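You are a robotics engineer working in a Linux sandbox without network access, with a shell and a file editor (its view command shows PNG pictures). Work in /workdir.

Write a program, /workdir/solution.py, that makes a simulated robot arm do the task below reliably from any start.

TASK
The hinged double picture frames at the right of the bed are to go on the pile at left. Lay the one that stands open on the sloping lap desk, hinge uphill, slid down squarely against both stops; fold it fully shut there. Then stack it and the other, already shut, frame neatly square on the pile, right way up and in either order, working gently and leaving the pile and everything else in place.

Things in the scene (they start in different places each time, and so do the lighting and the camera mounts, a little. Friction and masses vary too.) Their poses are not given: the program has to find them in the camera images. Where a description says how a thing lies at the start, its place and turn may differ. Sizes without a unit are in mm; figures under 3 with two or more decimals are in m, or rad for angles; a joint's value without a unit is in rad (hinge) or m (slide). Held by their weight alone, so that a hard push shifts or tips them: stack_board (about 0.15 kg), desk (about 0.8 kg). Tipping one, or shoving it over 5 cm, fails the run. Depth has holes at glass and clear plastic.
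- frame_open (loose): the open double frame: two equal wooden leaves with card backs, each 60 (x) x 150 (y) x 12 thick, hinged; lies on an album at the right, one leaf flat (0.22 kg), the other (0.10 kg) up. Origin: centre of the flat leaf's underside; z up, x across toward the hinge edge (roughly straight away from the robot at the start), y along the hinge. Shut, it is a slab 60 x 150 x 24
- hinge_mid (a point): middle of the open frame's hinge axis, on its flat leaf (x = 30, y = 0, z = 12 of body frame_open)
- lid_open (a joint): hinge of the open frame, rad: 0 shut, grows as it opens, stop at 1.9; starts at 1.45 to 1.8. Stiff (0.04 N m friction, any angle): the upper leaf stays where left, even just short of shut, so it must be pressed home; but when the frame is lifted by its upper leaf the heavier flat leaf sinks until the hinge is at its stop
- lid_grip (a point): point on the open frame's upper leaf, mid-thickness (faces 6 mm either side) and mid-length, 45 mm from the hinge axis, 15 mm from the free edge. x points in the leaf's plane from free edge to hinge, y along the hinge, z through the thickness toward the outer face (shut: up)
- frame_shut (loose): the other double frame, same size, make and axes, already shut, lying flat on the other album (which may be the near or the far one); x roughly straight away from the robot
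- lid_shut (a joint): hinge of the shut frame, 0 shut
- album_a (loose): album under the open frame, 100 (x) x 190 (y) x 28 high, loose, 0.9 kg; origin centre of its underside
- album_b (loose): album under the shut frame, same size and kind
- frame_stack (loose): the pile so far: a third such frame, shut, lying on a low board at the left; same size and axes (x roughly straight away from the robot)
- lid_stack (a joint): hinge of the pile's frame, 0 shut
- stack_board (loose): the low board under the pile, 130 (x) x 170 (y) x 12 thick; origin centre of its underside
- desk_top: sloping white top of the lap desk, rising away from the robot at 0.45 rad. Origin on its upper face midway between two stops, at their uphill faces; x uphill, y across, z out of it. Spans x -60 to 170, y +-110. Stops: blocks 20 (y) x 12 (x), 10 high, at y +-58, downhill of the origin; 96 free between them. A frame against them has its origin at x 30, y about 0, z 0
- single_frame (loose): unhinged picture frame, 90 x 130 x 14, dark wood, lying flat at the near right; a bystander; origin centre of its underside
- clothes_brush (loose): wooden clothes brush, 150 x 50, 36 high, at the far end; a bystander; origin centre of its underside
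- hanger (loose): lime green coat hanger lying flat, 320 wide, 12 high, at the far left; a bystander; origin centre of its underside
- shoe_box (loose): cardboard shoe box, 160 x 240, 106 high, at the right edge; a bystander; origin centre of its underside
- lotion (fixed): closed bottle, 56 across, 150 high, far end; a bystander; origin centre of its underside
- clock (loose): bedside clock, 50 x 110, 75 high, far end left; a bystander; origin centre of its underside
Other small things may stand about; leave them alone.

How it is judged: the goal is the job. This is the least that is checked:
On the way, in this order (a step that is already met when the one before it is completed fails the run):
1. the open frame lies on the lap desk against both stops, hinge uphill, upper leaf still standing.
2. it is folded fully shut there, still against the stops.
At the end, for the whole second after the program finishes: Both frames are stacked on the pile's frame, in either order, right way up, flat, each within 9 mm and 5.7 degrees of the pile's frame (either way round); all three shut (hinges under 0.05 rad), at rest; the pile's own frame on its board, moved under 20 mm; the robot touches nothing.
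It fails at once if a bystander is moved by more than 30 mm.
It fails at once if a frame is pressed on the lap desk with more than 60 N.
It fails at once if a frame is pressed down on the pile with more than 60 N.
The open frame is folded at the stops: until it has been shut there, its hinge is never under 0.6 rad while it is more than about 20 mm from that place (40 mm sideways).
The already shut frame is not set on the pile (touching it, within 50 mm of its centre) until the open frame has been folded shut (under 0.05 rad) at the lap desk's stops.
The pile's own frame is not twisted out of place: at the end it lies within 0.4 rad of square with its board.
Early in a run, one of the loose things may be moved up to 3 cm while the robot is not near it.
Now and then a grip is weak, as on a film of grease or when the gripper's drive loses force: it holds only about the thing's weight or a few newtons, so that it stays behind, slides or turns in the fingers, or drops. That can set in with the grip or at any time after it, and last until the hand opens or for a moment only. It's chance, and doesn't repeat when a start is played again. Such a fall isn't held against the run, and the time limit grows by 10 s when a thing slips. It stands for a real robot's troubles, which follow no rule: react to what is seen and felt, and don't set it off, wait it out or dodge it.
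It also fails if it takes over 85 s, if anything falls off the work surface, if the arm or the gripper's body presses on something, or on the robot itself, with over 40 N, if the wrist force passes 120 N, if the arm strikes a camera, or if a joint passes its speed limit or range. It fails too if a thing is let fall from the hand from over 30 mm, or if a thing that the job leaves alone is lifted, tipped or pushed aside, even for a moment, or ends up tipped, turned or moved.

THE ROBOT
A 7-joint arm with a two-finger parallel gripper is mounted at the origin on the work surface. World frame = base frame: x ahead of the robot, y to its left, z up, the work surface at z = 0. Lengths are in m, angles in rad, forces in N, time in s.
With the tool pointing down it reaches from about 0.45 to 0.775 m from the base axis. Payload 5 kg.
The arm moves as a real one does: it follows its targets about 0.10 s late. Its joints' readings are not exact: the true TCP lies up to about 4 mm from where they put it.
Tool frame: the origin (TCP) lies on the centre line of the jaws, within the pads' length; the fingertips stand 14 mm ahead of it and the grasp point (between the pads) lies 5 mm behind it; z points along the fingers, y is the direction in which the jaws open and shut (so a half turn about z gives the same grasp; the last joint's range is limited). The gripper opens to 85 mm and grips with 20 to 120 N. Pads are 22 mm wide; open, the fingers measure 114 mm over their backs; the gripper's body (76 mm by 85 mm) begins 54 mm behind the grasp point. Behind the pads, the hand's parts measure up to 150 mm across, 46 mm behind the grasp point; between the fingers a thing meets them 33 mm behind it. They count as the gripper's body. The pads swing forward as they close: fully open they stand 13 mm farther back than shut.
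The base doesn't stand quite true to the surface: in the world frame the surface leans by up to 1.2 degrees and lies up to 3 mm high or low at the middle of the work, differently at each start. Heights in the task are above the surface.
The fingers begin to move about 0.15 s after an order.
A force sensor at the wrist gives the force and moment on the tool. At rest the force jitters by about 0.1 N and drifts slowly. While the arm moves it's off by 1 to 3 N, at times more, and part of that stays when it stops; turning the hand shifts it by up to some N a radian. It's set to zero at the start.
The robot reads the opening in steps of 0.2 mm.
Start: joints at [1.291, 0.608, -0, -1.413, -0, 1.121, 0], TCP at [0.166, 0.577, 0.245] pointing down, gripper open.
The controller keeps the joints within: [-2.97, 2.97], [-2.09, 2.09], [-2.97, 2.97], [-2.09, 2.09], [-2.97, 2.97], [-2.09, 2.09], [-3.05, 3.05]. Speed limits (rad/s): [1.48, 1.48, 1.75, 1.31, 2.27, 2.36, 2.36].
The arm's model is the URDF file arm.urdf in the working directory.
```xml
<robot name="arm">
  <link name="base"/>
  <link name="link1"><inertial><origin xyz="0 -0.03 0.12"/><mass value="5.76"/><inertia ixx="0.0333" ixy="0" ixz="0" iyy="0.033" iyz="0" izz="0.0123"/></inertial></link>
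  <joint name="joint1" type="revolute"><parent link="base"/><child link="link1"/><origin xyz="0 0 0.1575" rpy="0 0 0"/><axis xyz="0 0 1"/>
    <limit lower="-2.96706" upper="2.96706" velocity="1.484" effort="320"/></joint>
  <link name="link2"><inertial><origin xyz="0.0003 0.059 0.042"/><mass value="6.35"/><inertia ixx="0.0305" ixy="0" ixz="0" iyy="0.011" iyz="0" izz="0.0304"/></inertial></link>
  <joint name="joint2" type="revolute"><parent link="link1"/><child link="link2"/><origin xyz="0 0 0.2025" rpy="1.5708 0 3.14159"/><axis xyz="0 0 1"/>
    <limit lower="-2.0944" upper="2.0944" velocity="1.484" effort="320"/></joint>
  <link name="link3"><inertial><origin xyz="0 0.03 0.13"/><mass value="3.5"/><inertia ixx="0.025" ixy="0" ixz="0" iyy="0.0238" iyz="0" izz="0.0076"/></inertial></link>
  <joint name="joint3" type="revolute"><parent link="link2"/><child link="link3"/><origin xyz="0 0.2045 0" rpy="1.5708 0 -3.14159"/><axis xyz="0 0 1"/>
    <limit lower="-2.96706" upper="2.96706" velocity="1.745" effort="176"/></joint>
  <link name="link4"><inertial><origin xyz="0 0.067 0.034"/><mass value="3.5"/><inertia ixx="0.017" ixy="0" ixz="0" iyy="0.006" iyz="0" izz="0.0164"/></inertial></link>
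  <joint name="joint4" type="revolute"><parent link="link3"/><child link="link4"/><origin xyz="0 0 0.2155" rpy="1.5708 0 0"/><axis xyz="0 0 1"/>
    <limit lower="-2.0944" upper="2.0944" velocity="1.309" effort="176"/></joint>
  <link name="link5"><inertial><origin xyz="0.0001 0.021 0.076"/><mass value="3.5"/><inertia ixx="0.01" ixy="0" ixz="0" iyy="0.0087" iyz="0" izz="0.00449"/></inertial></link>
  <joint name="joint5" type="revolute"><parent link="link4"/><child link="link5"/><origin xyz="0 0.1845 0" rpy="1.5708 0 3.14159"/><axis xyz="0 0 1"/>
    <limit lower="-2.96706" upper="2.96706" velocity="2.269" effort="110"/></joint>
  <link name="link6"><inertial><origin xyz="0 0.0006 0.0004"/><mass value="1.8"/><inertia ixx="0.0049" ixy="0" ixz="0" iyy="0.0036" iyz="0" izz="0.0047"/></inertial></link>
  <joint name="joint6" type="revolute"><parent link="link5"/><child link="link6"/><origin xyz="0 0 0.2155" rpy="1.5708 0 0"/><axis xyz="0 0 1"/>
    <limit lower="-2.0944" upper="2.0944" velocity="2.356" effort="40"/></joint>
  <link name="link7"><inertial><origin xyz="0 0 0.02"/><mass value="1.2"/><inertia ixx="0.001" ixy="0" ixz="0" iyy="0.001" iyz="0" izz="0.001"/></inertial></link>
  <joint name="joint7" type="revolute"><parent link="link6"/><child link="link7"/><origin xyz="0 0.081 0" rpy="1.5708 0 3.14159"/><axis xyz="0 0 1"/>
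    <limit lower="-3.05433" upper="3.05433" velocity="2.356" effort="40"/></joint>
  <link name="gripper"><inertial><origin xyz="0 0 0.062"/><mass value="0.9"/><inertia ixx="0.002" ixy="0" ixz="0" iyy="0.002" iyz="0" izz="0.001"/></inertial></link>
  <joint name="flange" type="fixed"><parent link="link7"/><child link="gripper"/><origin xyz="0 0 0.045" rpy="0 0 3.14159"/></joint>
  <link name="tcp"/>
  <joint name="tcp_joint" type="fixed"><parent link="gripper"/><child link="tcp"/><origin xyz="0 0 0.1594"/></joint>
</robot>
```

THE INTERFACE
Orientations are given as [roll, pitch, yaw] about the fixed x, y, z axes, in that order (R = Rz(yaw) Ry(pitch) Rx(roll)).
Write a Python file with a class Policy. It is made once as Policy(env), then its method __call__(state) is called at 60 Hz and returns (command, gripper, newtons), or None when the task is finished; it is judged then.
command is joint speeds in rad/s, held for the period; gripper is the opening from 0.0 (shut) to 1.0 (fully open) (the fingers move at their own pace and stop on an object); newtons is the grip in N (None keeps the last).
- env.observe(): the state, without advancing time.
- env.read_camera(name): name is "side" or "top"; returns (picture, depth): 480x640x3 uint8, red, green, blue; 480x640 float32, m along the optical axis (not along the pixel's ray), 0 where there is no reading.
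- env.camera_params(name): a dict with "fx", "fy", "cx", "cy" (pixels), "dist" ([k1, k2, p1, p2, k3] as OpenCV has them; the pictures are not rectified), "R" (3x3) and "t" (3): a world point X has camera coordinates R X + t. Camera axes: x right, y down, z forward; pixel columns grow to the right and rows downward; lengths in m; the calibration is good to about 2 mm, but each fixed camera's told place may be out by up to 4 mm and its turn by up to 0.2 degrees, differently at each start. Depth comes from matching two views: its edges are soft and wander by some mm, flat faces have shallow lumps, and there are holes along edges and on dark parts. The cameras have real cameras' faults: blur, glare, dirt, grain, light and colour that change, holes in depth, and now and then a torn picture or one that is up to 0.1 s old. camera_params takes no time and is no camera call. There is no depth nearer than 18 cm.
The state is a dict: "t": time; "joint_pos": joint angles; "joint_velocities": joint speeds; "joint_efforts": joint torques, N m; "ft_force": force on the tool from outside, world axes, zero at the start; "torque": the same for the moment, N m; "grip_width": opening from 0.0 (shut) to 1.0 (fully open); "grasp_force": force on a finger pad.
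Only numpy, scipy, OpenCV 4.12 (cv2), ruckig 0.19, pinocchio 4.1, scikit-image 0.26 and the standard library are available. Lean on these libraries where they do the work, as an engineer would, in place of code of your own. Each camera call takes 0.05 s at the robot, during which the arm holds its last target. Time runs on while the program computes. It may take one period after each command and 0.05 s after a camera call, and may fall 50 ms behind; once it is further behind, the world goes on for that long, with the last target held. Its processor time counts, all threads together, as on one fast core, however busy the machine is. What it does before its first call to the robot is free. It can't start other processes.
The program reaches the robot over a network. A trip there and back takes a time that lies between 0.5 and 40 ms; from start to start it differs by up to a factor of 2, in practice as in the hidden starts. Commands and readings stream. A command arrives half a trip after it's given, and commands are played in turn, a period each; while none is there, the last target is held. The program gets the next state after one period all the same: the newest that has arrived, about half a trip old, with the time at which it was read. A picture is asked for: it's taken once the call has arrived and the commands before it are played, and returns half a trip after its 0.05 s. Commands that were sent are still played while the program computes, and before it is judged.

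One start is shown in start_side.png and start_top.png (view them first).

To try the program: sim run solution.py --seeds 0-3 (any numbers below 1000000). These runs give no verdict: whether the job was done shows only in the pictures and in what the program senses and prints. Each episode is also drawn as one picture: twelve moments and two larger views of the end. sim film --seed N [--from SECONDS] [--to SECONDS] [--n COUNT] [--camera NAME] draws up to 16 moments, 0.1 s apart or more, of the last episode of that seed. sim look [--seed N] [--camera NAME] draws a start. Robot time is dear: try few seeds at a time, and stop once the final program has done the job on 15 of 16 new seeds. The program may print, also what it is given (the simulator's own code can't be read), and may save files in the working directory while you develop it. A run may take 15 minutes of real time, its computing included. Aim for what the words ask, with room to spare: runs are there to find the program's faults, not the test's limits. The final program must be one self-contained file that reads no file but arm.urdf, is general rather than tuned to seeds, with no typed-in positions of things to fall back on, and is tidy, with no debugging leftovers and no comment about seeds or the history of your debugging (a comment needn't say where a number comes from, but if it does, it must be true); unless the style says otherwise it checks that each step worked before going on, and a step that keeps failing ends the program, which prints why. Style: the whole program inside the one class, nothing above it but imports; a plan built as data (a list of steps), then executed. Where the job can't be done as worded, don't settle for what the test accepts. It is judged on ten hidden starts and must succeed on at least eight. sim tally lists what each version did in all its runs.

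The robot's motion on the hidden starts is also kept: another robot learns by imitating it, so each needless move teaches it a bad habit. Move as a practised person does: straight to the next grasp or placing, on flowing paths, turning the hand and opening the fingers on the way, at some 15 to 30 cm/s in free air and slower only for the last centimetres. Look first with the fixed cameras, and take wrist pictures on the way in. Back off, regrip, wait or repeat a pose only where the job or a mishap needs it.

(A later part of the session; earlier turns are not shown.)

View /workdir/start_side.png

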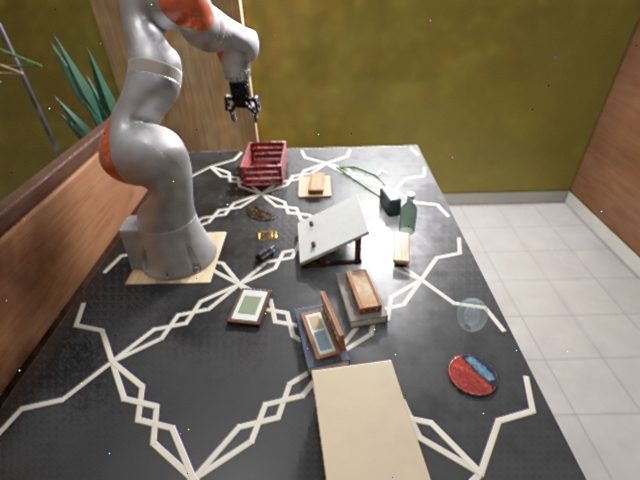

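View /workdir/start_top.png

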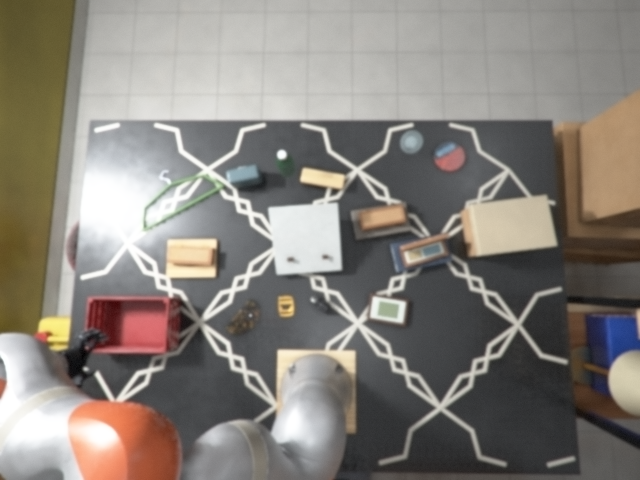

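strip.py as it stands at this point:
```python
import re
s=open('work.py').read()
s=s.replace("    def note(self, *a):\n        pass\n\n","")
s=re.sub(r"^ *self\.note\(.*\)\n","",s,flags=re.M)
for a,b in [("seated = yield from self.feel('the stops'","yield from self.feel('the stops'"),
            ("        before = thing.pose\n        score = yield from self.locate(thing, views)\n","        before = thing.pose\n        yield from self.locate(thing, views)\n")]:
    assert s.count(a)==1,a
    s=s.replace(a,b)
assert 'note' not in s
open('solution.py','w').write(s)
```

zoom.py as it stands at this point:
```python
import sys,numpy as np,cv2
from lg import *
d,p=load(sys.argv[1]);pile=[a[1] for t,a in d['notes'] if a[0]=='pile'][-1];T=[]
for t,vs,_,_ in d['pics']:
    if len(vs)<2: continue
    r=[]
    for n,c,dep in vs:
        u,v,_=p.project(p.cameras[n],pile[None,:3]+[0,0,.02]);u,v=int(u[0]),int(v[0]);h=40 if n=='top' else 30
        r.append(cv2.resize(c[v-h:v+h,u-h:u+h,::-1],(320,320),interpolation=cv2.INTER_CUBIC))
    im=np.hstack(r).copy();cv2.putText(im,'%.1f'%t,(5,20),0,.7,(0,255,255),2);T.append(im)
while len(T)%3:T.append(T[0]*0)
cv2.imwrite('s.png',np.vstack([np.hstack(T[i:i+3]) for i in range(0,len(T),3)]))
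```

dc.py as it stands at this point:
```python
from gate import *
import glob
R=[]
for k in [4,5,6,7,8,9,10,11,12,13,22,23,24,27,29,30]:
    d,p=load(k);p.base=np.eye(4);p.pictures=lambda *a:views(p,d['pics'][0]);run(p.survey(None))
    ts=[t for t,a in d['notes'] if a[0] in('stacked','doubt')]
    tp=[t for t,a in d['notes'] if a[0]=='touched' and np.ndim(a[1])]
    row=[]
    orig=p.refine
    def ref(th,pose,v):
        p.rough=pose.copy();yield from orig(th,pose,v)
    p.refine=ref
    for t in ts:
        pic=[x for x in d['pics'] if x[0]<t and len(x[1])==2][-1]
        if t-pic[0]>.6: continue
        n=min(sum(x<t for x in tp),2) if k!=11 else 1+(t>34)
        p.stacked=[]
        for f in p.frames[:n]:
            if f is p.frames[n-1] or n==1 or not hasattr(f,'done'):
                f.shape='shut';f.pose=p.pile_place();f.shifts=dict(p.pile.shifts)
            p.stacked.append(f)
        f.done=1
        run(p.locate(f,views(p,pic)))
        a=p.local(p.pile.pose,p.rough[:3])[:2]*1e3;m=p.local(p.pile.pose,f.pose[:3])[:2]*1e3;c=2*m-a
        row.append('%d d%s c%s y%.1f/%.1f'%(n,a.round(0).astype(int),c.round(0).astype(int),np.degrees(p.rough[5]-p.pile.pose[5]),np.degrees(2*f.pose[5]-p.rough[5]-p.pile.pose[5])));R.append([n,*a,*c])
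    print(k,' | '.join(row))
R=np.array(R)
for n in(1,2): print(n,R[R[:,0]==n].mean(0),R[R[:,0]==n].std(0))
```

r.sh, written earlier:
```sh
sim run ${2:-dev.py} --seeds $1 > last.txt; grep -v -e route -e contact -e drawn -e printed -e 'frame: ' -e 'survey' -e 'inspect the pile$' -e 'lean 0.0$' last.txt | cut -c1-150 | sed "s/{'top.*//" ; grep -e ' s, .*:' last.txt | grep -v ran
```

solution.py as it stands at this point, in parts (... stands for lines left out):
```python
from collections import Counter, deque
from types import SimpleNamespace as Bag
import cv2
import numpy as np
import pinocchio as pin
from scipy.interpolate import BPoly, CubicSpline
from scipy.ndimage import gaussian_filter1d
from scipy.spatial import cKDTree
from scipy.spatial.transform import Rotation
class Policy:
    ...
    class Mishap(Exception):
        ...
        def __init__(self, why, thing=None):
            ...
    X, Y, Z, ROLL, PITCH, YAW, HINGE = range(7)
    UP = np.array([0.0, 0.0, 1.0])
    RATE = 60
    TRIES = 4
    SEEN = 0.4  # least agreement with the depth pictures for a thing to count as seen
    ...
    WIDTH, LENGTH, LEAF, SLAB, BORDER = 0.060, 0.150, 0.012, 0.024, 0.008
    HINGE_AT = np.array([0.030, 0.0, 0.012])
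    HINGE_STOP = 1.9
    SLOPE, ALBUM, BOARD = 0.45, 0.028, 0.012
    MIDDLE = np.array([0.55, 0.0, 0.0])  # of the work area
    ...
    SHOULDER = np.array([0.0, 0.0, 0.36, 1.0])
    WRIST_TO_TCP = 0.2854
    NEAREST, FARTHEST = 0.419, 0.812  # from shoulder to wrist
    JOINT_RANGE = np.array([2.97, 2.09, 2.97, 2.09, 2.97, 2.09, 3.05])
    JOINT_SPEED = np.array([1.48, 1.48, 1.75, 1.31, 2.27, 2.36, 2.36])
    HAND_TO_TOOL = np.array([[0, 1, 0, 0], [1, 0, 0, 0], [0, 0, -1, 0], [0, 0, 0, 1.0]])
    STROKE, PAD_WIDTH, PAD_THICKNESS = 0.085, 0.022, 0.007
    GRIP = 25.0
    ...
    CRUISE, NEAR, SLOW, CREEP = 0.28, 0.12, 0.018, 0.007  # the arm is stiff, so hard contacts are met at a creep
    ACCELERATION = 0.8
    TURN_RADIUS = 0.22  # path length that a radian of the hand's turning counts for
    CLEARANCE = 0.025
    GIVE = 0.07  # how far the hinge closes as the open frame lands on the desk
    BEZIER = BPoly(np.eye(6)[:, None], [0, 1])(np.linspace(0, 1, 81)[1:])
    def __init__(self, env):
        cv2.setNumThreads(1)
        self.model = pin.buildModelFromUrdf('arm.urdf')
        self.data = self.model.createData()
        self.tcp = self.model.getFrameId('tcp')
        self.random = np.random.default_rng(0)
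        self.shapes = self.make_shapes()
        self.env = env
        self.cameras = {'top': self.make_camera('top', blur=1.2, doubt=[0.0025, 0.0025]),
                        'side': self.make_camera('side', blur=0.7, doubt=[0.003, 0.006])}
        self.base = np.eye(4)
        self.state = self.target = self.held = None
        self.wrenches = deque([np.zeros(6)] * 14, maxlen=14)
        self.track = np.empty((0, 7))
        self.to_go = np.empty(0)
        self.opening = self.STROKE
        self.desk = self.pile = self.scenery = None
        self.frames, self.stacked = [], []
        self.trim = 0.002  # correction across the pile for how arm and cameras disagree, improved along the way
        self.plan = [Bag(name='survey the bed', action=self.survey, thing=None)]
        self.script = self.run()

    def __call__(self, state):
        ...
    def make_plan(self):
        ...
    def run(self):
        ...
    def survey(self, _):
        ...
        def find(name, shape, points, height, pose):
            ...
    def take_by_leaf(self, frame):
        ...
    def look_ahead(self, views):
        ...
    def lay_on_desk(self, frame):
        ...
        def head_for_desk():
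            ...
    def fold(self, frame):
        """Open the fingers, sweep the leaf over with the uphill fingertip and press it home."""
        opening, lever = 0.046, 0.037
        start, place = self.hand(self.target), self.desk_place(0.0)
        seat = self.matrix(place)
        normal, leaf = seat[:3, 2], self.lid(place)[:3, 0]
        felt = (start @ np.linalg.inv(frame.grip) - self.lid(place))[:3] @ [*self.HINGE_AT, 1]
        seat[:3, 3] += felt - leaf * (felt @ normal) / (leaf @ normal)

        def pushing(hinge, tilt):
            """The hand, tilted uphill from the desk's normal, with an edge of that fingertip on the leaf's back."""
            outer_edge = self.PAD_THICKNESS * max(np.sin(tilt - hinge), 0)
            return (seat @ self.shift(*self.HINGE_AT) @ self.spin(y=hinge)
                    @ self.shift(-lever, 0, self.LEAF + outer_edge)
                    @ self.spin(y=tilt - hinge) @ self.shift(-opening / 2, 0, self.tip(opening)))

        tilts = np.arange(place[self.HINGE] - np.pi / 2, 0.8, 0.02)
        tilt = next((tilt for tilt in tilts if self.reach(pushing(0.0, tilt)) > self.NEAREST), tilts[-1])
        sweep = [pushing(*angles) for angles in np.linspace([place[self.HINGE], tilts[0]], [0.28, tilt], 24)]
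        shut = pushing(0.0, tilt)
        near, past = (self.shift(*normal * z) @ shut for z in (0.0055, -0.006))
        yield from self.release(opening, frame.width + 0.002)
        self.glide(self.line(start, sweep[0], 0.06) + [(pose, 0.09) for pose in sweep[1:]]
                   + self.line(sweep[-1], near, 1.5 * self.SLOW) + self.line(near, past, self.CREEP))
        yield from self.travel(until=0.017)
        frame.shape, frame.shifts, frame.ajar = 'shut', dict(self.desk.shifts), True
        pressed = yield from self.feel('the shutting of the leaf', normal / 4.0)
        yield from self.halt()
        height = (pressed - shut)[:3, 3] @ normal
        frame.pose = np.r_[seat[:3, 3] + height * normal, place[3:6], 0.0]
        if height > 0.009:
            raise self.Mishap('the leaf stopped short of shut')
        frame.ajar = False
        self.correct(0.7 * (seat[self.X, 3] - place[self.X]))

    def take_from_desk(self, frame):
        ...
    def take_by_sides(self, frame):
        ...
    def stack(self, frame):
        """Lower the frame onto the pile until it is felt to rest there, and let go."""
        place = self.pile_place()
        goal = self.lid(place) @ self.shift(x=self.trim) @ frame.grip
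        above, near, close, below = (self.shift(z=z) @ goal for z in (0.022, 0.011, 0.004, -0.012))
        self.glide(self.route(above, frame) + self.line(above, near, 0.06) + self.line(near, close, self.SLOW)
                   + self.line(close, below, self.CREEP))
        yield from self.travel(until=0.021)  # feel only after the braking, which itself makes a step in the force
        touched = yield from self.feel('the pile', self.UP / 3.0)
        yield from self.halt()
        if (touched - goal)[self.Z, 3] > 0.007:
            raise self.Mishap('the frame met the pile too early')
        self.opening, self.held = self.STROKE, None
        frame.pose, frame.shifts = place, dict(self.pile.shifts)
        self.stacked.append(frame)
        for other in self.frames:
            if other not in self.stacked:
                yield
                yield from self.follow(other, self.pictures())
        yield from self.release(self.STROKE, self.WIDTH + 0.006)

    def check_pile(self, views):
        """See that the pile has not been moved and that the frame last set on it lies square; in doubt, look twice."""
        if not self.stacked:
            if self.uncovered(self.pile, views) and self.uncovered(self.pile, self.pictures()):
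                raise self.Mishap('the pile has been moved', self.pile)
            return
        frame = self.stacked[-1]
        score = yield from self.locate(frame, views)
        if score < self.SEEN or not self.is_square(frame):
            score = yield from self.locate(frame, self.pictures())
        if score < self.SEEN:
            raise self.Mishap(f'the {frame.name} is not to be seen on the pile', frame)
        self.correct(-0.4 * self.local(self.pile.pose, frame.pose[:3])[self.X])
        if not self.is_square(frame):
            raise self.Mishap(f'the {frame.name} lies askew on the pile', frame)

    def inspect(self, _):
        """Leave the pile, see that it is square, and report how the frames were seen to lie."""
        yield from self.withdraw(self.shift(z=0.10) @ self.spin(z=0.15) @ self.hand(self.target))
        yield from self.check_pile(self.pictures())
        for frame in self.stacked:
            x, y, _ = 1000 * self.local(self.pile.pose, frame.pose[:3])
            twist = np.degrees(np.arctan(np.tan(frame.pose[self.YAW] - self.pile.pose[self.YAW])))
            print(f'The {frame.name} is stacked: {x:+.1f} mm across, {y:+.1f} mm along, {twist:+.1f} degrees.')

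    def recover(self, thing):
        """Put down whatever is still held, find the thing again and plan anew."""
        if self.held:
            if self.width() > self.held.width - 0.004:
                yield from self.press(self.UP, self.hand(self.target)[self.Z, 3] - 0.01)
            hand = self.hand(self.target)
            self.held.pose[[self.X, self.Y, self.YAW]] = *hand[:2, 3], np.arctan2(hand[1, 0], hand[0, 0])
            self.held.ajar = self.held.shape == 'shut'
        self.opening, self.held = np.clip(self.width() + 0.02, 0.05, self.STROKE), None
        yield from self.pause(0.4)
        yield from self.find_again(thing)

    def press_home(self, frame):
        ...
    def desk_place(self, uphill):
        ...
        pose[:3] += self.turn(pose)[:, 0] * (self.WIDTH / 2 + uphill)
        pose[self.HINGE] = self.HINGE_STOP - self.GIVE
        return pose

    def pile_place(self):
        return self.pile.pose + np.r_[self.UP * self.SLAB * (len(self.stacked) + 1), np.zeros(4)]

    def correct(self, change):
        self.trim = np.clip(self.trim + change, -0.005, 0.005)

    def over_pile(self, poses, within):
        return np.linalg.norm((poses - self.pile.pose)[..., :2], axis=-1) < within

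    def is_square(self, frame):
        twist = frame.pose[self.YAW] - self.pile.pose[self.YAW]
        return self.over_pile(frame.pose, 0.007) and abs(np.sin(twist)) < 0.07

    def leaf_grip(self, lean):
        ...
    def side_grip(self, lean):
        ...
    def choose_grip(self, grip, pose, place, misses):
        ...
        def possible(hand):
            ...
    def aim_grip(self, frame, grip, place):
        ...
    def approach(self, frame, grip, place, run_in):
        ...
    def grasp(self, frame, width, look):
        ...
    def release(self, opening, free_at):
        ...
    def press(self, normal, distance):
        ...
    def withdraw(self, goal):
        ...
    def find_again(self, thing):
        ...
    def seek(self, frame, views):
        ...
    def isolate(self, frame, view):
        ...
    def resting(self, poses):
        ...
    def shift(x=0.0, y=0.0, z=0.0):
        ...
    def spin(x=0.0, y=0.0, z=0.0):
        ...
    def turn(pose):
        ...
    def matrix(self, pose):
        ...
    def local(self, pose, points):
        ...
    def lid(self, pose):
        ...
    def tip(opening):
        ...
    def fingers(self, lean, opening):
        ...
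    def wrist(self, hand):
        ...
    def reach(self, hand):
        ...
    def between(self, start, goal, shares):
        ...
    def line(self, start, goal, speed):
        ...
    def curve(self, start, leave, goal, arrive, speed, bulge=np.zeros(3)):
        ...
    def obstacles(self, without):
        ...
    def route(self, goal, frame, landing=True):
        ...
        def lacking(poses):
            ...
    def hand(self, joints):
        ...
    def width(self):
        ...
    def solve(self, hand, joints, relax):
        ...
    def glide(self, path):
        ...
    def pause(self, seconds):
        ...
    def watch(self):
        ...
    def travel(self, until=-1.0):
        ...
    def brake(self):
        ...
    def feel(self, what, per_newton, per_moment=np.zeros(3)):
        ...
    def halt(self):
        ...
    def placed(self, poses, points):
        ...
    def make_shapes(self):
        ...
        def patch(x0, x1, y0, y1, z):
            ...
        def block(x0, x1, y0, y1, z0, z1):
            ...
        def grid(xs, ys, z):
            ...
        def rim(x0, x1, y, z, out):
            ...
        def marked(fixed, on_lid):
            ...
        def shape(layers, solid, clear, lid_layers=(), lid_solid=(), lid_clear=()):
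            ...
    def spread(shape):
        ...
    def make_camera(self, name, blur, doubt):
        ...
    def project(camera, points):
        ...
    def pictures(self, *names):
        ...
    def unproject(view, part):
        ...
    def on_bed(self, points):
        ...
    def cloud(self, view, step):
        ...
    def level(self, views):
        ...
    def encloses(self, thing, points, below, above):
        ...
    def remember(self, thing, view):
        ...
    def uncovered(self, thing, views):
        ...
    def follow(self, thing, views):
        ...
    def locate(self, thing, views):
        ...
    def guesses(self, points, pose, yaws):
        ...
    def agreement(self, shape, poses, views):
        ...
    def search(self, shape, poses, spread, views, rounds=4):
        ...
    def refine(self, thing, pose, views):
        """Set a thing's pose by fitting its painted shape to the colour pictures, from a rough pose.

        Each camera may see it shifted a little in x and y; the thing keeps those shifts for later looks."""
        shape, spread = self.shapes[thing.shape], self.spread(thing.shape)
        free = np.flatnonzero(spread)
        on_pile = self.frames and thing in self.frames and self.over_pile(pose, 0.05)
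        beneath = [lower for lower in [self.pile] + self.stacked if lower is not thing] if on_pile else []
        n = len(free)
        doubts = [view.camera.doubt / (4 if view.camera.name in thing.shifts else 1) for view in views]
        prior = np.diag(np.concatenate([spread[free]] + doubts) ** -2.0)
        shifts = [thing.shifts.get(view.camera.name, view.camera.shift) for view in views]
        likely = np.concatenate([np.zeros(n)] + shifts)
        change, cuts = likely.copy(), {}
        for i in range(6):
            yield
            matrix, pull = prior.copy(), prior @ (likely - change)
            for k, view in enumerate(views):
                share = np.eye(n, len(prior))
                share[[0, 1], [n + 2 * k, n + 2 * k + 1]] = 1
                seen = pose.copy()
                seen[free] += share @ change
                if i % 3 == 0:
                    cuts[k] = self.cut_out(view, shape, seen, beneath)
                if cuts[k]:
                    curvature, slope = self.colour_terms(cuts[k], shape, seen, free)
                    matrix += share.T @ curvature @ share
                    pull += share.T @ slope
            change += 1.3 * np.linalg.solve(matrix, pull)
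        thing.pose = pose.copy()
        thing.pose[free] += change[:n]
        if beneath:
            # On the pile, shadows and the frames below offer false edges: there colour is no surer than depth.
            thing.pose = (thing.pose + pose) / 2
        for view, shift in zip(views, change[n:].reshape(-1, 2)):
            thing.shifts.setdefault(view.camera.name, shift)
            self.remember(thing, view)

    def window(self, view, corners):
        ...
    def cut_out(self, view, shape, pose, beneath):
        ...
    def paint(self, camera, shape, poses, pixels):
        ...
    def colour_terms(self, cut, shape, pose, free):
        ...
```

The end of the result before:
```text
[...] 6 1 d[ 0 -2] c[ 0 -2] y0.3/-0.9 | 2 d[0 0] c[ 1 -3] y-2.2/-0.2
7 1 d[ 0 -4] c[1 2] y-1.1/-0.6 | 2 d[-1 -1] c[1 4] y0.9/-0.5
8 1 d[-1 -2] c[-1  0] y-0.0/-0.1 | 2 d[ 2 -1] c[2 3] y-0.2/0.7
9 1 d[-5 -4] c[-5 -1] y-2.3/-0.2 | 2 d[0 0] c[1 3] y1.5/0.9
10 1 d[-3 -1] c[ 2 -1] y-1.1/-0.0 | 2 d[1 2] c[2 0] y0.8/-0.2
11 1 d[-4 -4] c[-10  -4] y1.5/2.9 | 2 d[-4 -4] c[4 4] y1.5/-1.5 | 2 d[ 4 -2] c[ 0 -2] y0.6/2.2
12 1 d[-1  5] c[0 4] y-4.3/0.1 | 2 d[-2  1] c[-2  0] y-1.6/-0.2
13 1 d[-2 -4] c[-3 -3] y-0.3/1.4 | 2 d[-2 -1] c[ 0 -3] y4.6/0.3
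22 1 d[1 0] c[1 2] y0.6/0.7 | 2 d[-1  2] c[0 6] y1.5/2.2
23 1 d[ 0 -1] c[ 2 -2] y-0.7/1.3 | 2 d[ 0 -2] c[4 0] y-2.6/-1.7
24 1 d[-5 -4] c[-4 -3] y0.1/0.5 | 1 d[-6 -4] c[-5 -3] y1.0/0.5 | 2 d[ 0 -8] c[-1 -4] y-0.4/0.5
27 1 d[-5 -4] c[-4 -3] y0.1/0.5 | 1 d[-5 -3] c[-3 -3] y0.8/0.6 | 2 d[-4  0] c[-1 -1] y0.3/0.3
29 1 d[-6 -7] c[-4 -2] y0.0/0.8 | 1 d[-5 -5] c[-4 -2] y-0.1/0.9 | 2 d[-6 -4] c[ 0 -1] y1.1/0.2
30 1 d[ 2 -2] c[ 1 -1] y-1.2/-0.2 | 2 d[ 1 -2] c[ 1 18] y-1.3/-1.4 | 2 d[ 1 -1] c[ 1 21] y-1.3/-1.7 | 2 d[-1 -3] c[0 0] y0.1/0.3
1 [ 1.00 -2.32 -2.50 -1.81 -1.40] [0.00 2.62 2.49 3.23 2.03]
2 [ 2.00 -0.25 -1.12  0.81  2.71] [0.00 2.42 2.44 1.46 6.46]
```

```bash
cd /workdir && python - <<'E'
s=open('work.py').read()
def rep(a,b):
    global s
    assert s.count(a)==1,(s.count(a),a)
    s=s.replace(a,b)
rep('''        thing.pose = pose.copy()
        thing.pose[free] += change[:n]
        if beneath:
            # On the pile, shadows and the frames below offer false edges: there colour is no surer than depth.
            thing.pose = (thing.pose + pose) / 2
''','''        if beneath:
            # On the pile, shadows and the frames below offer false edges.
            # There colour counts only as much as depth, and not at all if the two are far apart.
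            change[:n] *= 0.5 * (np.hypot(*change[:2]) < 0.01)
        thing.pose = pose.copy()
        thing.pose[free] += change[:n]
''')
rep('''        yield from self.withdraw(self.shift(z=0.10) @ self.spin(z=0.15) @ self.hand(self.target))
''','''        hand = self.hand(self.target)
        if hand[self.Z, 3] < 0.15:
            yield from self.withdraw(self.shift(z=0.10) @ self.spin(z=0.15) @ hand)
''')
open('work.py','w').write(s)
E
python strip.py; awk 'length>120{print FILENAME": "FNR}' solution.py; sim run solution.py --seeds 200-203
```

```text
seed 200: ran (28.77 s, 0.06 s of it while the program computed)
  peaks (forces smoothed over 0.04 s; joint_speed as a share of its limit): {'wrist_N': 12.41, 'joint_speed': 0.7}
  printed:
    The open frame is stacked: -1.2 mm across, -2.4 mm along, +0.2 degrees.
    The shut frame is stacked: -0.4 mm across, -3.1 mm along, +0.5 degrees.
seed 201: ran (33.9 s, 0.26 s of it while the program computed)
  peaks (forces smoothed over 0.04 s; joint_speed as a share of its limit): {'wrist_N': 12.35, 'joint_speed': 0.61}
  printed:
    29.4 s, inspect the pile: the shut frame lies askew on the pile
    The open frame is stacked: +0.8 mm across, -6.7 mm along, +0.0 degrees.
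    The shut frame is stacked: -0.1 mm across, -1.0 mm along, +0.6 degrees.
seed 202: ran (29.22 s)
  peaks (forces smoothed over 0.04 s; joint_speed as a share of its limit): {'wrist_N': 8.48, 'joint_speed': 0.7}
  printed:
    The open frame is stacked: -1.4 mm across, -2.3 mm along, +0.6 degrees.
    The shut frame is stacked: -0.6 mm across, +0.6 mm along, -0.1 degrees.
seed 203: ran (28.45 s, 0.05 s of it while the program computed)
  peaks (forces smoothed over 0.04 s; joint_speed as a share of its limit): {'wrist_N': 9.77, 'joint_speed': 0.43}
  printed:
    The open frame is stacked: +0.7 mm across, +0.5 mm along, +0.4 degrees.
    The shut frame is stacked: +2.5 mm across, +2.5 mm along, +0.9 degrees.
seed 200 drawn, picture: /workdir/pics/film_54_200.png
seed 201 drawn, picture: /workdir/pics/film_54_201.png
seed 202 drawn, picture: /workdir/pics/film_54_202.png
seed 203 drawn, picture: /workdir/pics/film_54_203.png
4 run
```

```bash
cd /workdir && bash r.sh 201-201; cp work.py solution.py; python zoom.py 31; sed -i 's/for k in \[.*\]:/for k in map(int,sys.argv[1:]):/' dc.py; python dc.py 31; python strip.py
```

View /workdir/s.png

```text
seed 201: ran (30.35 s)
  peaks (forces smoothed over 0.04 s; joint_speed as a share of its limit): {'wrist_N': 11.78, 'joint_speed': 0.61}
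    0.28 desk [ 0.5399 -0.023   0.0537  0.     -0.45   -0.1343  0.    ] 0.934 
    0.41 open frame [ 0.4072 -0.3956  0.028   0.      0.     -0.4541  1.5039] 0.6946 
    0.54 shut frame [ 0.5604 -0.3348  0.028   0.      0.     -0.3199  0.    ] 0.8944 
    0.68 pile [ 0.4014  0.3167  0.012   0.      0.     -0.4135  0.    ] 0.8703 
    5.96 look desk 0.9349 [ -8.4784 -18.0621   0.       0.       0.      -0.2426   0.    ]
    6.14 width 0.0116 28.1004
    9.23 touched 0.0064
    10.62 slid 0.0142
    12.75 pressed 0.0025 0.2592 [-0.0029  0.0004 -0.0014]
    14.33 width 0.0593 26.4693
    18.22 touched [-0.0001 -0.0001 -0.0013]
    22.41 stacked 0.8393 [ 0.     -0.0051  0.024 ] -0.0007
    22.51 width 0.0591 27.6896
    27.12 touched [-0.0001 -0.     -0.0012]
    29.02 stacked 0.7855 [-0.002  -0.0054  0.048 ] 0.0344
    The open frame is stacked: +0.0 mm across, -5.1 mm along, -0.0 degrees.
    The shut frame is stacked: -2.0 mm across, -5.4 mm along, +2.0 degrees.
    log 31
1 run
31 1 d[ 1 -5] c[-1 -5] y1.4/-1.2 | 2 d[-2 -6] c[-2 -6] y1.1/1.1
1 [ 1.00  1.29 -5.22 -0.97 -5.00] [0.00 0.00 0.00 0.00 0.00]
2 [ 2.00 -2.45 -6.15 -2.45 -6.15] [0.00 0.00 0.00 0.00 0.00]
```

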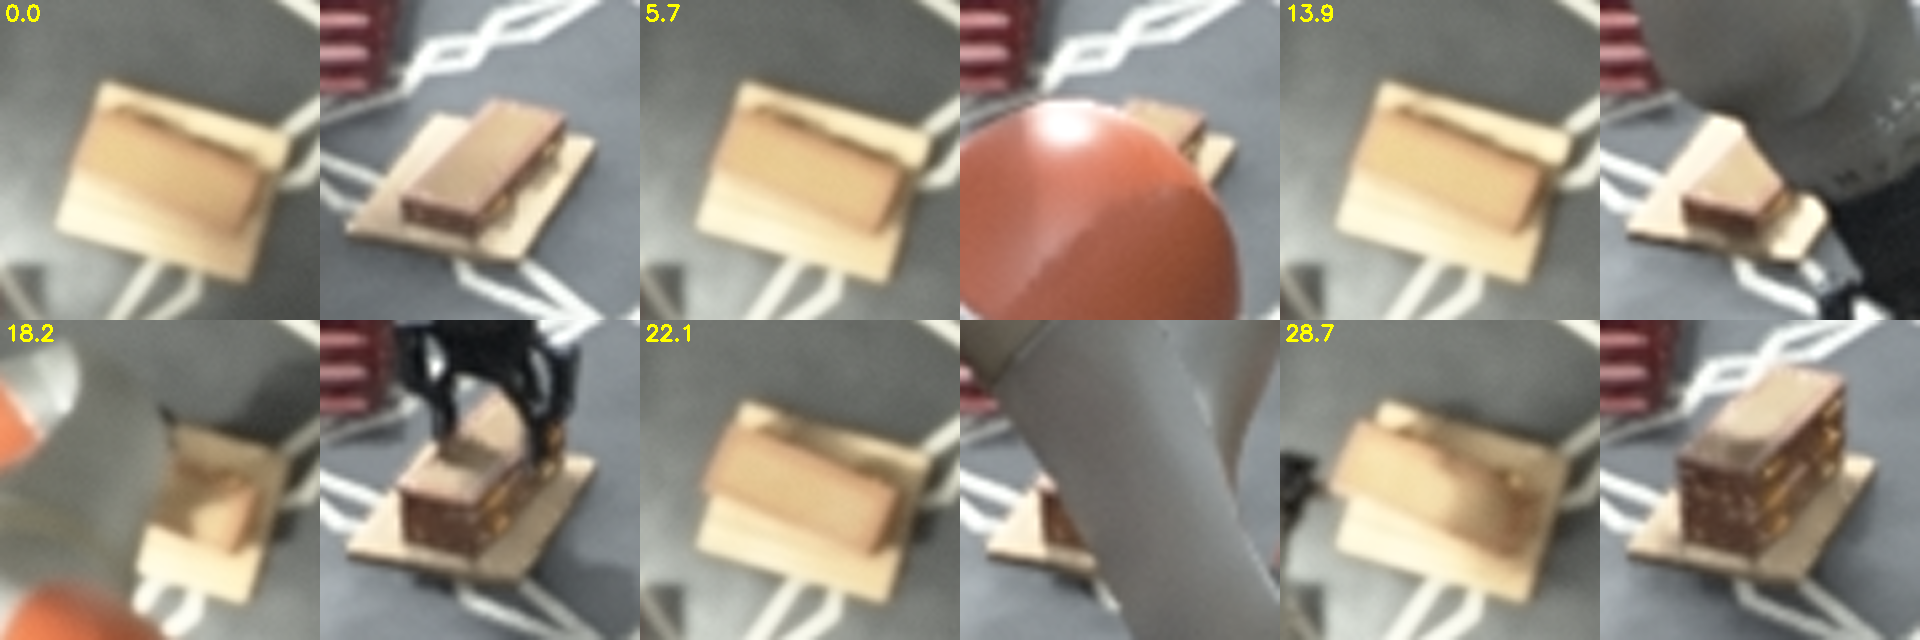

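```bash
cd /workdir && python - <<'E'
s=open('work.py').read()
def rep(a,b):
    global s
    assert s.count(a)==1,(s.count(a),a)
    s=s.replace(a,b)
rep('''        self.trim = 0.002  # correction across the pile for how arm and cameras disagree, improved along the way
''','''        self.trim = np.array([0.002, 0.001])  # across and along the pile, for how arm and cameras disagree
''')
rep("self.shift(x=self.trim)","self.shift(*self.trim)")
rep("self.correct(0.7 * (seat[self.X, 3] - place[self.X]))","self.correct([0.7 * (seat[self.X, 3] - place[self.X]), 0])")
rep("self.correct(-0.4 * self.local(self.pile.pose, frame.pose[:3])[self.X])","self.correct(-0.4 * self.local(self.pile.pose, frame.pose[:3])[:2])")
rep('''    def correct(self, change):
''','''    def correct(self, change):
        """Carry a share of an error that was felt or seen over to the next placing on the pile."""
''')
rep("self.spin(z=0.15) @ hand)","self.spin(z=0.3) @ hand)")
rep("self.over_pile(frame.pose, 0.007)","self.over_pile(frame.pose, 0.0075)")
rep('''"""Leave the pile, see that it is square, and report how the frames were seen to lie."""''','''"""Take the hand and its shadow off the pile, see that it is square, and report how the frames lie."""''')
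open('work.py','w').write(s)
E
cp work.py solution.py; (for k in 0 100; do python fuzz.py $k | grep -v stacked > fz$k.txt & done; wait; tail -n 8 fz0.txt fz100.txt); python strip.py; awk 'length>120{print FILENAME": "FNR}' solution.py; sim run solution.py --seeds 300-303
```

```text
==> fz0.txt <==
27  6.9 [-0.1, 17.3, 0.0] [ 0.41 -0.01  0.15  0.  ] [ 0.57  0.22 -0.3   0.  ] [ 0.45 -0.38  0.51  1.46] [ 0.63 -0.34 -0.19  0.  ]
11.5 s, o: take from the desk: the frame is out of reach
30 BAD 4.2 [0.24] [0.41 0.06 0.1  0.  ] [ 0.59  0.3  -0.39  0.  ] [ 0.37 -0.29 -0.14  1.62] [ 0.53 -0.28  0.32  0.  ]
11.8 s, o: take from the desk: the frame is out of reach
37 BAD 4.5 [0.12] [ 0.4   0.09 -0.06  0.  ] [ 0.48  0.47 -0.44  0.  ] [ 0.64 -0.26 -0.48  1.7 ] [ 0.33 -0.4  -0.37  0.  ]
39  7.0 [-0.16, 0.86, 0.0] [ 0.42 -0.02  0.03  0.  ] [ 0.57  0.26 -0.27  0.  ] [ 0.63 -0.3  -0.35  1.53] [ 0.49 -0.3  -0.02  0.  ]
58  7.2 [0.0, 35.88, 0.0] [ 0.44 -0.04  0.12  0.  ] [ 0.4   0.3  -0.36  0.  ] [ 0.4  -0.28 -0.1   1.54] [ 0.58 -0.39  0.07  0.  ]
bad 2 [1.313 1.477 0.874 2.076 0.979 1.933 2.818] 29.666666666666263

==> fz100.txt <==
106  7.0 [-0.04, 0.88, 0.0] [0.41 0.03 0.16 0.  ] [ 0.4   0.3  -0.31  0.  ] [ 0.58 -0.27 -0.31  1.6 ] [ 0.44 -0.34 -0.49  0.  ]
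11.6 s, o: take from the desk: the frame is out of reach
113 BAD 4.8 [0.0] [ 0.42  0.06 -0.01  0.  ] [ 0.62  0.34 -0.33  0.  ] [ 0.35 -0.39  0.39  1.52] [ 0.53 -0.26  0.49  0.  ]
152  6.6 [-0.54, -18.9, 0.0] [0.4  0.05 0.01 0.  ] [ 0.55  0.44 -0.13  0.  ] [ 0.36 -0.27  0.49  1.52] [ 0.65 -0.27  0.13  0.  ]
bad 1 [1.415 1.321 0.947 2.076 1.095 1.74  2.844] 29.849999999999586
seed 300: ran (29.11 s, 0.05 s of it while the program computed)
  peaks (forces smoothed over 0.04 s; joint_speed as a share of its limit): {'wrist_N': 10.67, 'joint_speed': 0.7}
  printed:
    The open frame is stacked: +0.1 mm across, +0.6 mm along, +0.7 degrees.
    The shut frame is stacked: +2.7 mm across, +5.2 mm along, +1.2 degrees.
seed 301: ran (30.35 s)
  peaks (forces smoothed over 0.04 s; joint_speed as a share of its limit): {'wrist_N': 10.89, 'joint_speed': 0.7}
  printed:
    The open frame is stacked: -1.9 mm across, -4.8 mm along, -0.5 degrees.
    The shut frame is stacked: +0.4 mm across, +1.5 mm along, +0.8 degrees.
seed 302: ran (28.06 s, 0.07 s of it while the program computed)
  peaks (forces smoothed over 0.04 s; joint_speed as a share of its limit): {'wrist_N': 9.55, 'joint_speed': 0.69}
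  printed:
    The open frame is stacked: -1.6 mm across, +1.0 mm along, +0.7 degrees.
    The shut frame is stacked: +2.2 mm across, +3.5 mm along, +2.5 degrees.
seed 303: ran (29.08 s, 0.06 s of it while the program computed)
  peaks (forces smoothed over 0.04 s; joint_speed as a share of its limit): {'wrist_N': 10.29, 'joint_speed': 0.59}
  printed:
    The open frame is stacked: +0.3 mm across, -2.3 mm along, -0.2 degrees.
    The shut frame is stacked: +2.5 mm across, +0.4 mm along, +0.2 degrees.
seed 300 drawn, picture: /workdir/pics/film_59_300.png
seed 301 drawn, picture: /workdir/pics/film_59_301.png
seed 302 drawn, picture: /workdir/pics/film_59_302.png
seed 303 drawn, picture: /workdir/pics/film_59_303.png
4 run
```

View /workdir/pics/film_59_300.png

```bash
cd /workdir && sim run solution.py --seeds 304-307
```

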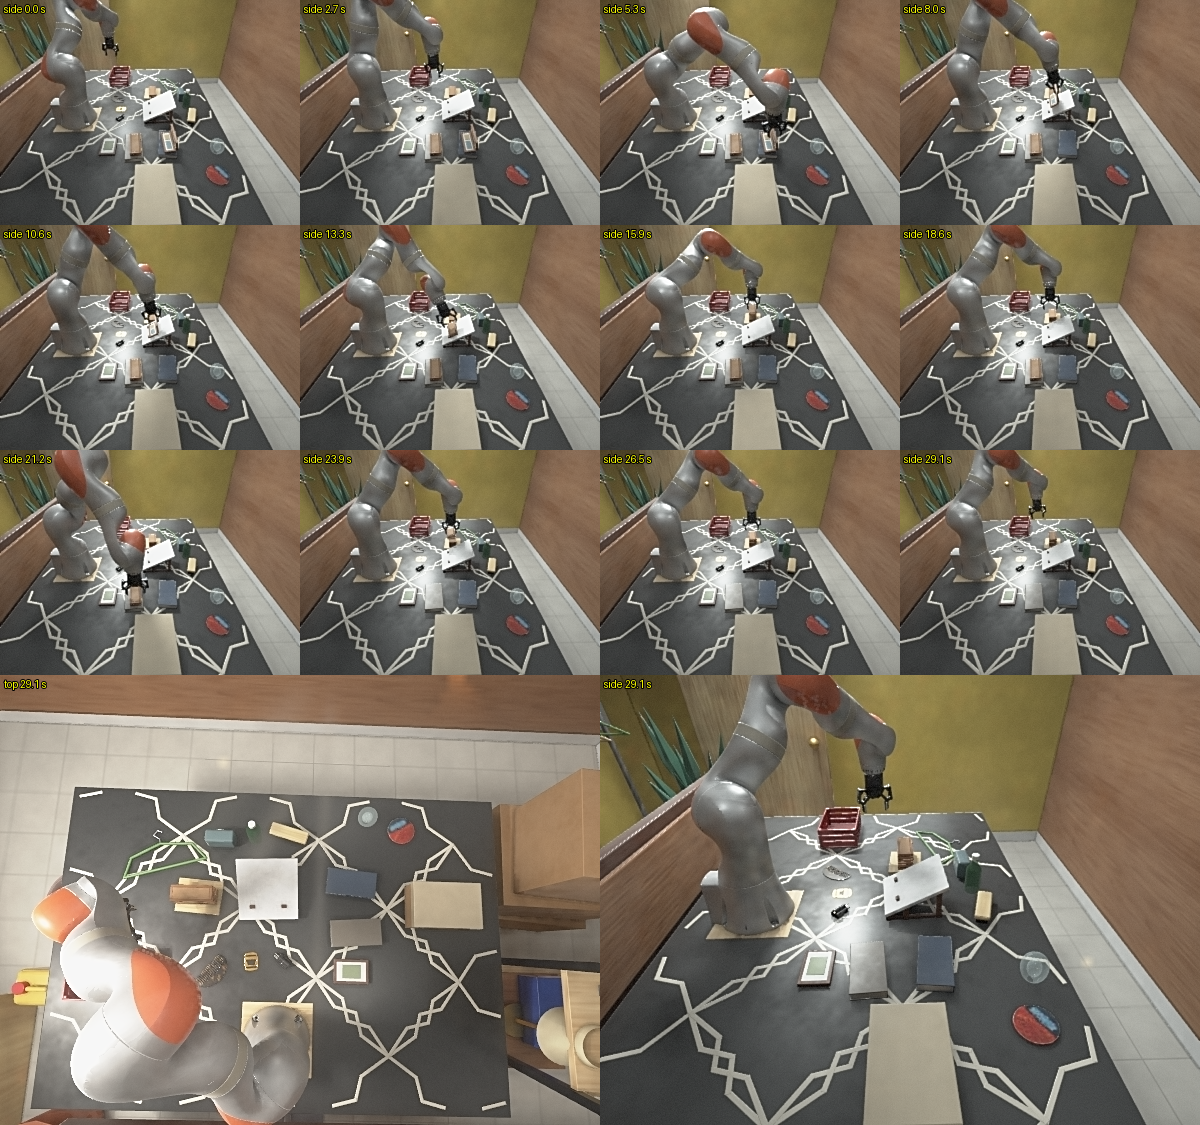

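```text
seed 304: ran (29.29 s)
  peaks (forces smoothed over 0.04 s; joint_speed as a share of its limit): {'wrist_N': 13.88, 'joint_speed': 0.7}
  printed:
    The open frame is stacked: +2.1 mm across, -0.4 mm along, -0.6 degrees.
    The shut frame is stacked: +1.3 mm across, -1.0 mm along, +0.7 degrees.
seed 305: ran (30.64 s)
  peaks (forces smoothed over 0.04 s; joint_speed as a share of its limit): {'wrist_N': 8.89, 'joint_speed': 0.7}
  printed:
    The open frame is stacked: +1.0 mm across, +0.7 mm along, -0.9 degrees.
    The shut frame is stacked: +0.6 mm across, -0.4 mm along, +1.1 degrees.
seed 306: ran (28.98 s)
  peaks (forces smoothed over 0.04 s; joint_speed as a share of its limit): {'wrist_N': 12.52, 'joint_speed': 0.54}
  printed:
    The open frame is stacked: -0.8 mm across, +1.5 mm along, +1.0 degrees.
    The shut frame is stacked: -0.8 mm across, -0.7 mm along, +0.5 degrees.
seed 307: ran (28.72 s, 0.05 s of it while the program computed)
  peaks (forces smoothed over 0.04 s; joint_speed as a share of its limit): {'wrist_N': 9.3, 'joint_speed': 0.69}
  printed:
    The open frame is stacked: +2.5 mm across, -0.6 mm along, +1.4 degrees.
    The shut frame is stacked: +3.7 mm across, -0.3 mm along, -0.7 degrees.
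seed 304 drawn, picture: /workdir/pics/film_63_304.png
seed 305 drawn, picture: /workdir/pics/film_63_305.png
seed 306 drawn, picture: /workdir/pics/film_63_306.png
seed 307 drawn, picture: /workdir/pics/film_63_307.png
4 run
```

```bash
cd /workdir && sim run solution.py --seeds 308-311 | grep -v drawn; sim run solution.py --seeds 312-315 | grep -v drawn; sim tally
```

```text
seed 308: ran (28.81 s, 0.05 s of it while the program computed)
  peaks (forces smoothed over 0.04 s; joint_speed as a share of its limit): {'wrist_N': 10.09, 'joint_speed': 0.56}
  printed:
    The open frame is stacked: +0.8 mm across, -4.5 mm along, -0.3 degrees.
    The shut frame is stacked: +0.7 mm across, -0.8 mm along, -0.5 degrees.
seed 309: ran (29.15 s, 0.06 s of it while the program computed)
  peaks (forces smoothed over 0.04 s; joint_speed as a share of its limit): {'wrist_N': 11.47, 'joint_speed': 0.52}
  printed:
    The open frame is stacked: -0.2 mm across, -3.4 mm along, -0.2 degrees.
    The shut frame is stacked: +3.0 mm across, +0.3 mm along, +0.1 degrees.
seed 310: ran (32.31 s, 0.06 s of it while the program computed)
  peaks (forces smoothed over 0.04 s; joint_speed as a share of its limit): {'wrist_N': 10.8, 'joint_speed': 0.69}
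  printed:
    The open frame is stacked: -1.8 mm across, -2.5 mm along, -1.3 degrees.
    The shut frame is stacked: +1.9 mm across, -1.7 mm along, +0.0 degrees.
seed 311: ran (28.66 s, 0.06 s of it while the program computed)
  peaks (forces smoothed over 0.04 s; joint_speed as a share of its limit): {'wrist_N': 15.48, 'joint_speed': 0.57}
  printed:
    The open frame is stacked: +3.2 mm across, +1.0 mm along, +0.5 degrees.
    The shut frame is stacked: +1.0 mm across, -2.4 mm along, -2.1 degrees.
4 run
seed 312: ran (29.07 s, 0.05 s of it while the program computed)
  peaks (forces smoothed over 0.04 s; joint_speed as a share of its limit): {'wrist_N': 10.16, 'joint_speed': 0.41}
  printed:
    The open frame is stacked: -0.0 mm across, -1.1 mm along, -0.2 degrees.
    The shut frame is stacked: -0.0 mm across, +1.1 mm along, -0.2 degrees.
seed 313: ran (29.48 s)
  peaks (forces smoothed over 0.04 s; joint_speed as a share of its limit): {'wrist_N': 9.91, 'joint_speed': 0.7}
  printed:
    The open frame is stacked: -2.3 mm across, -2.0 mm along, +0.6 degrees.
    The shut frame is stacked: -0.8 mm across, +1.2 mm along, -1.4 degrees.
seed 314: ran (31.12 s)
  peaks (forces smoothed over 0.04 s; joint_speed as a share of its limit): {'wrist_N': 11.7, 'joint_speed': 0.69}
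  printed:
    The open frame is stacked: -1.0 mm across, -3.4 mm along, +0.3 degrees.
    The shut frame is stacked: -1.3 mm across, -4.8 mm along, -0.1 degrees.
seed 315: ran (31.33 s, 0.06 s of it while the program computed)
  peaks (forces smoothed over 0.04 s; joint_speed as a share of its limit): {'wrist_N': 10.17, 'joint_speed': 0.7}
  printed:
    The open frame is stacked: +0.2 mm across, -3.7 mm along, +0.4 degrees.
    The shut frame is stacked: -0.0 mm across, +4.6 mm along, +0.0 degrees.
4 run
version 1, grab.py: 1 runs, on seeds 0; peak wrist force 0 N, highest fall 0 mm, largest shift of a thing to be left alone 0 mm
version 2, grab.py: 7 runs, on seeds 1-7; peak wrist force 0 N, highest fall 0 mm, largest shift of a thing to be left alone 0 mm
version 3, dev.py: 14 runs, on seeds 2-5,7-13; peak wrist force 53 N, highest fall 0 mm, largest shift of a thing to be left alone 0 mm
version 4, dev.py: 8 runs, on seeds 14-16; peak wrist force 148 N, highest fall 65 mm, largest shift of a thing to be left alone 7 mm
version 5, dev.py: 3 runs, on seeds 17-19; peak wrist force 32 N, highest fall 1 mm, largest shift of a thing to be left alone 0 mm
version 6, dev.py: 10 runs, on seeds 20-24,103,105,201; peak wrist force 80 N, highest fall 52 mm, largest shift of a thing to be left alone 1 mm
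version 7, solution.py: 4 runs, on seeds 100-103; peak wrist force 11 N, highest fall 0 mm, largest shift of a thing to be left alone 0 mm
version 8, solution.py: 4 runs, on seeds 104-107; peak wrist force 14 N, highest fall 0 mm, largest shift of a thing to be left alone 0 mm
version 9, solution.py: 4 runs, on seeds 200-203; peak wrist force 12 N, highest fall 0 mm, largest shift of a thing to be left alone 0 mm
version 10, solution.py as it stands: 16 runs, on seeds 300-315; peak wrist force 16 N, highest fall 0 mm, largest shift of a thing to be left alone 0 mm
```

```bash
cd /workdir && python - <<'E'
import cv2,glob,numpy as np
T=[]
for s in range(300,316):
    im=cv2.imread(glob.glob('pics/film_*_%d.png'%s)[0])
    a=im[675+150:675+300,110:260];b=im[675+120:675+230,835:945]
    t=np.hstack([cv2.resize(x,(240,240),interpolation=cv2.INTER_CUBIC) for x in(a,b)]).copy();cv2.putText(t,str(s),(4,18),0,.6,(0,255,255),2);T.append(t)
cv2.imwrite('t.png',np.vstack([np.hstack(T[i:i+4]) for i in range(0,16,4)]))
E
sim film --seed 312 --from 8.5 --to 14 --n 12 --camera side; grep -n -i -e seed -e debug -e note -e 'open(' solution.py; sed -n 1,14p solution.py
```

View /workdir/t.png

```text
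picture: /workdir/pics/part_10_312.png
from collections import Counter, deque
from types import SimpleNamespace as Bag

import cv2
import numpy as np
import pinocchio as pin
from scipy.interpolate import BPoly, CubicSpline
from scipy.ndimage import gaussian_filter1d
from scipy.spatial import cKDTree
from scipy.spatial.transform import Rotation


class Policy:
    """Folds the open picture frame on the lap desk, then stacks both frames on the pile.
```

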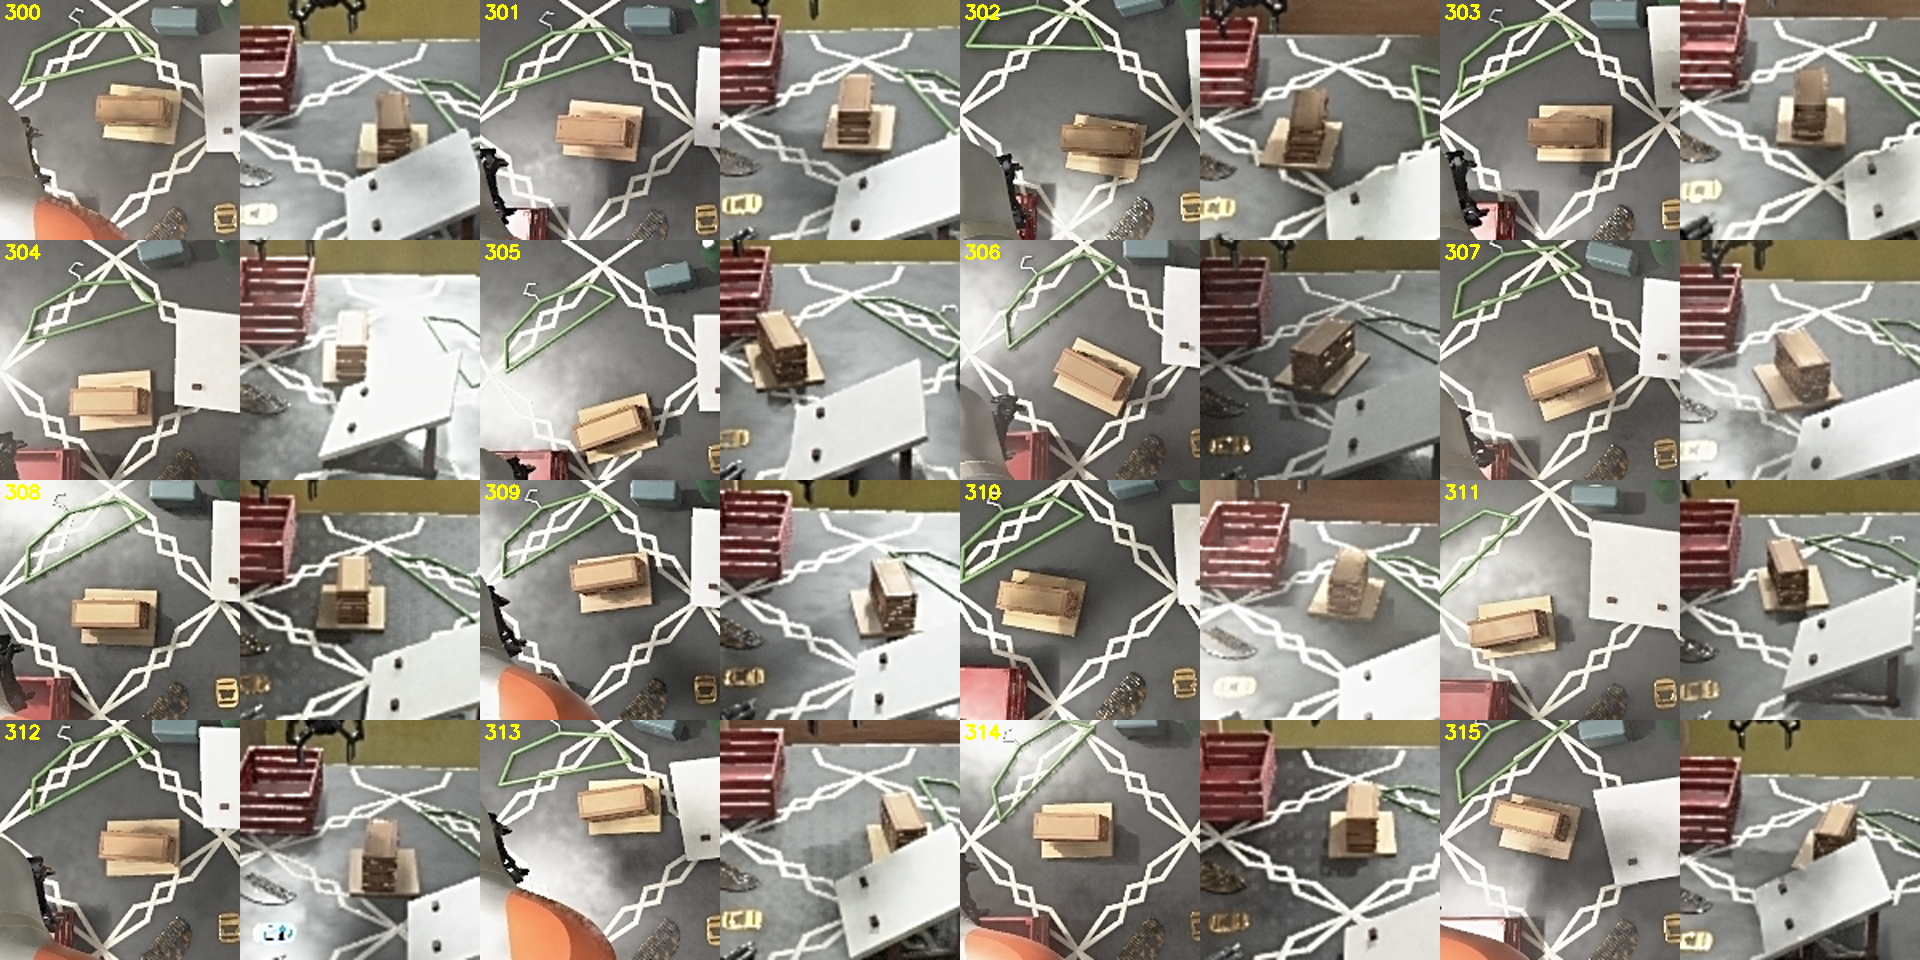

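View /workdir/pics/part_10_312.png

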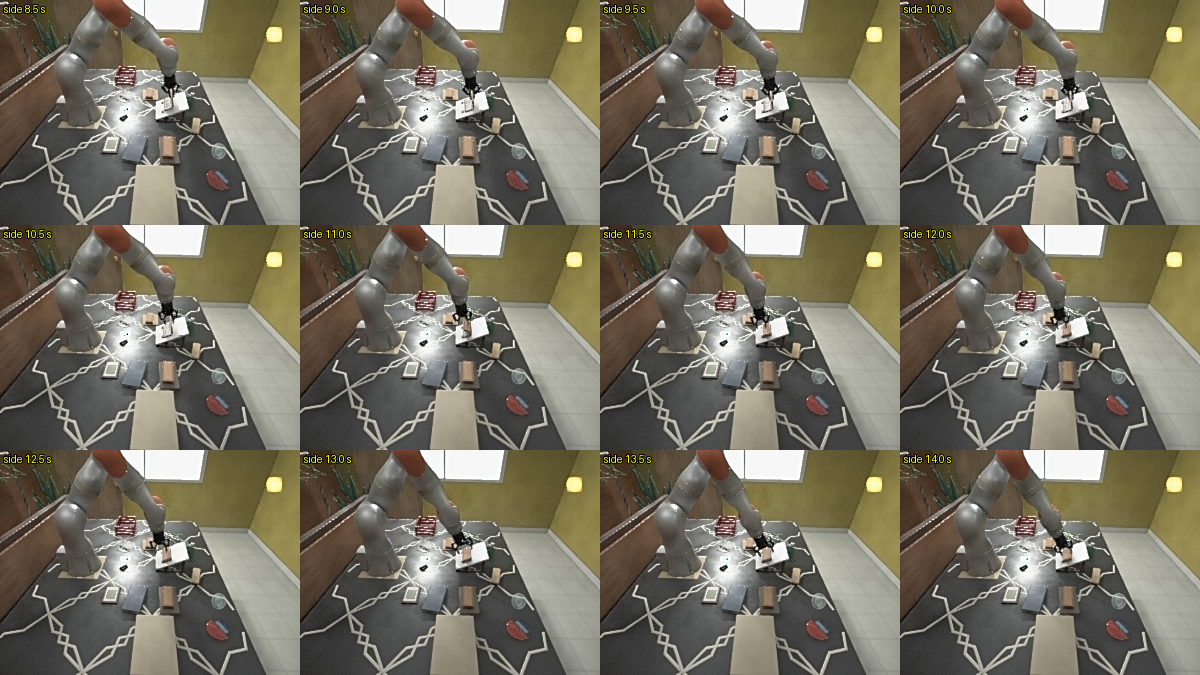

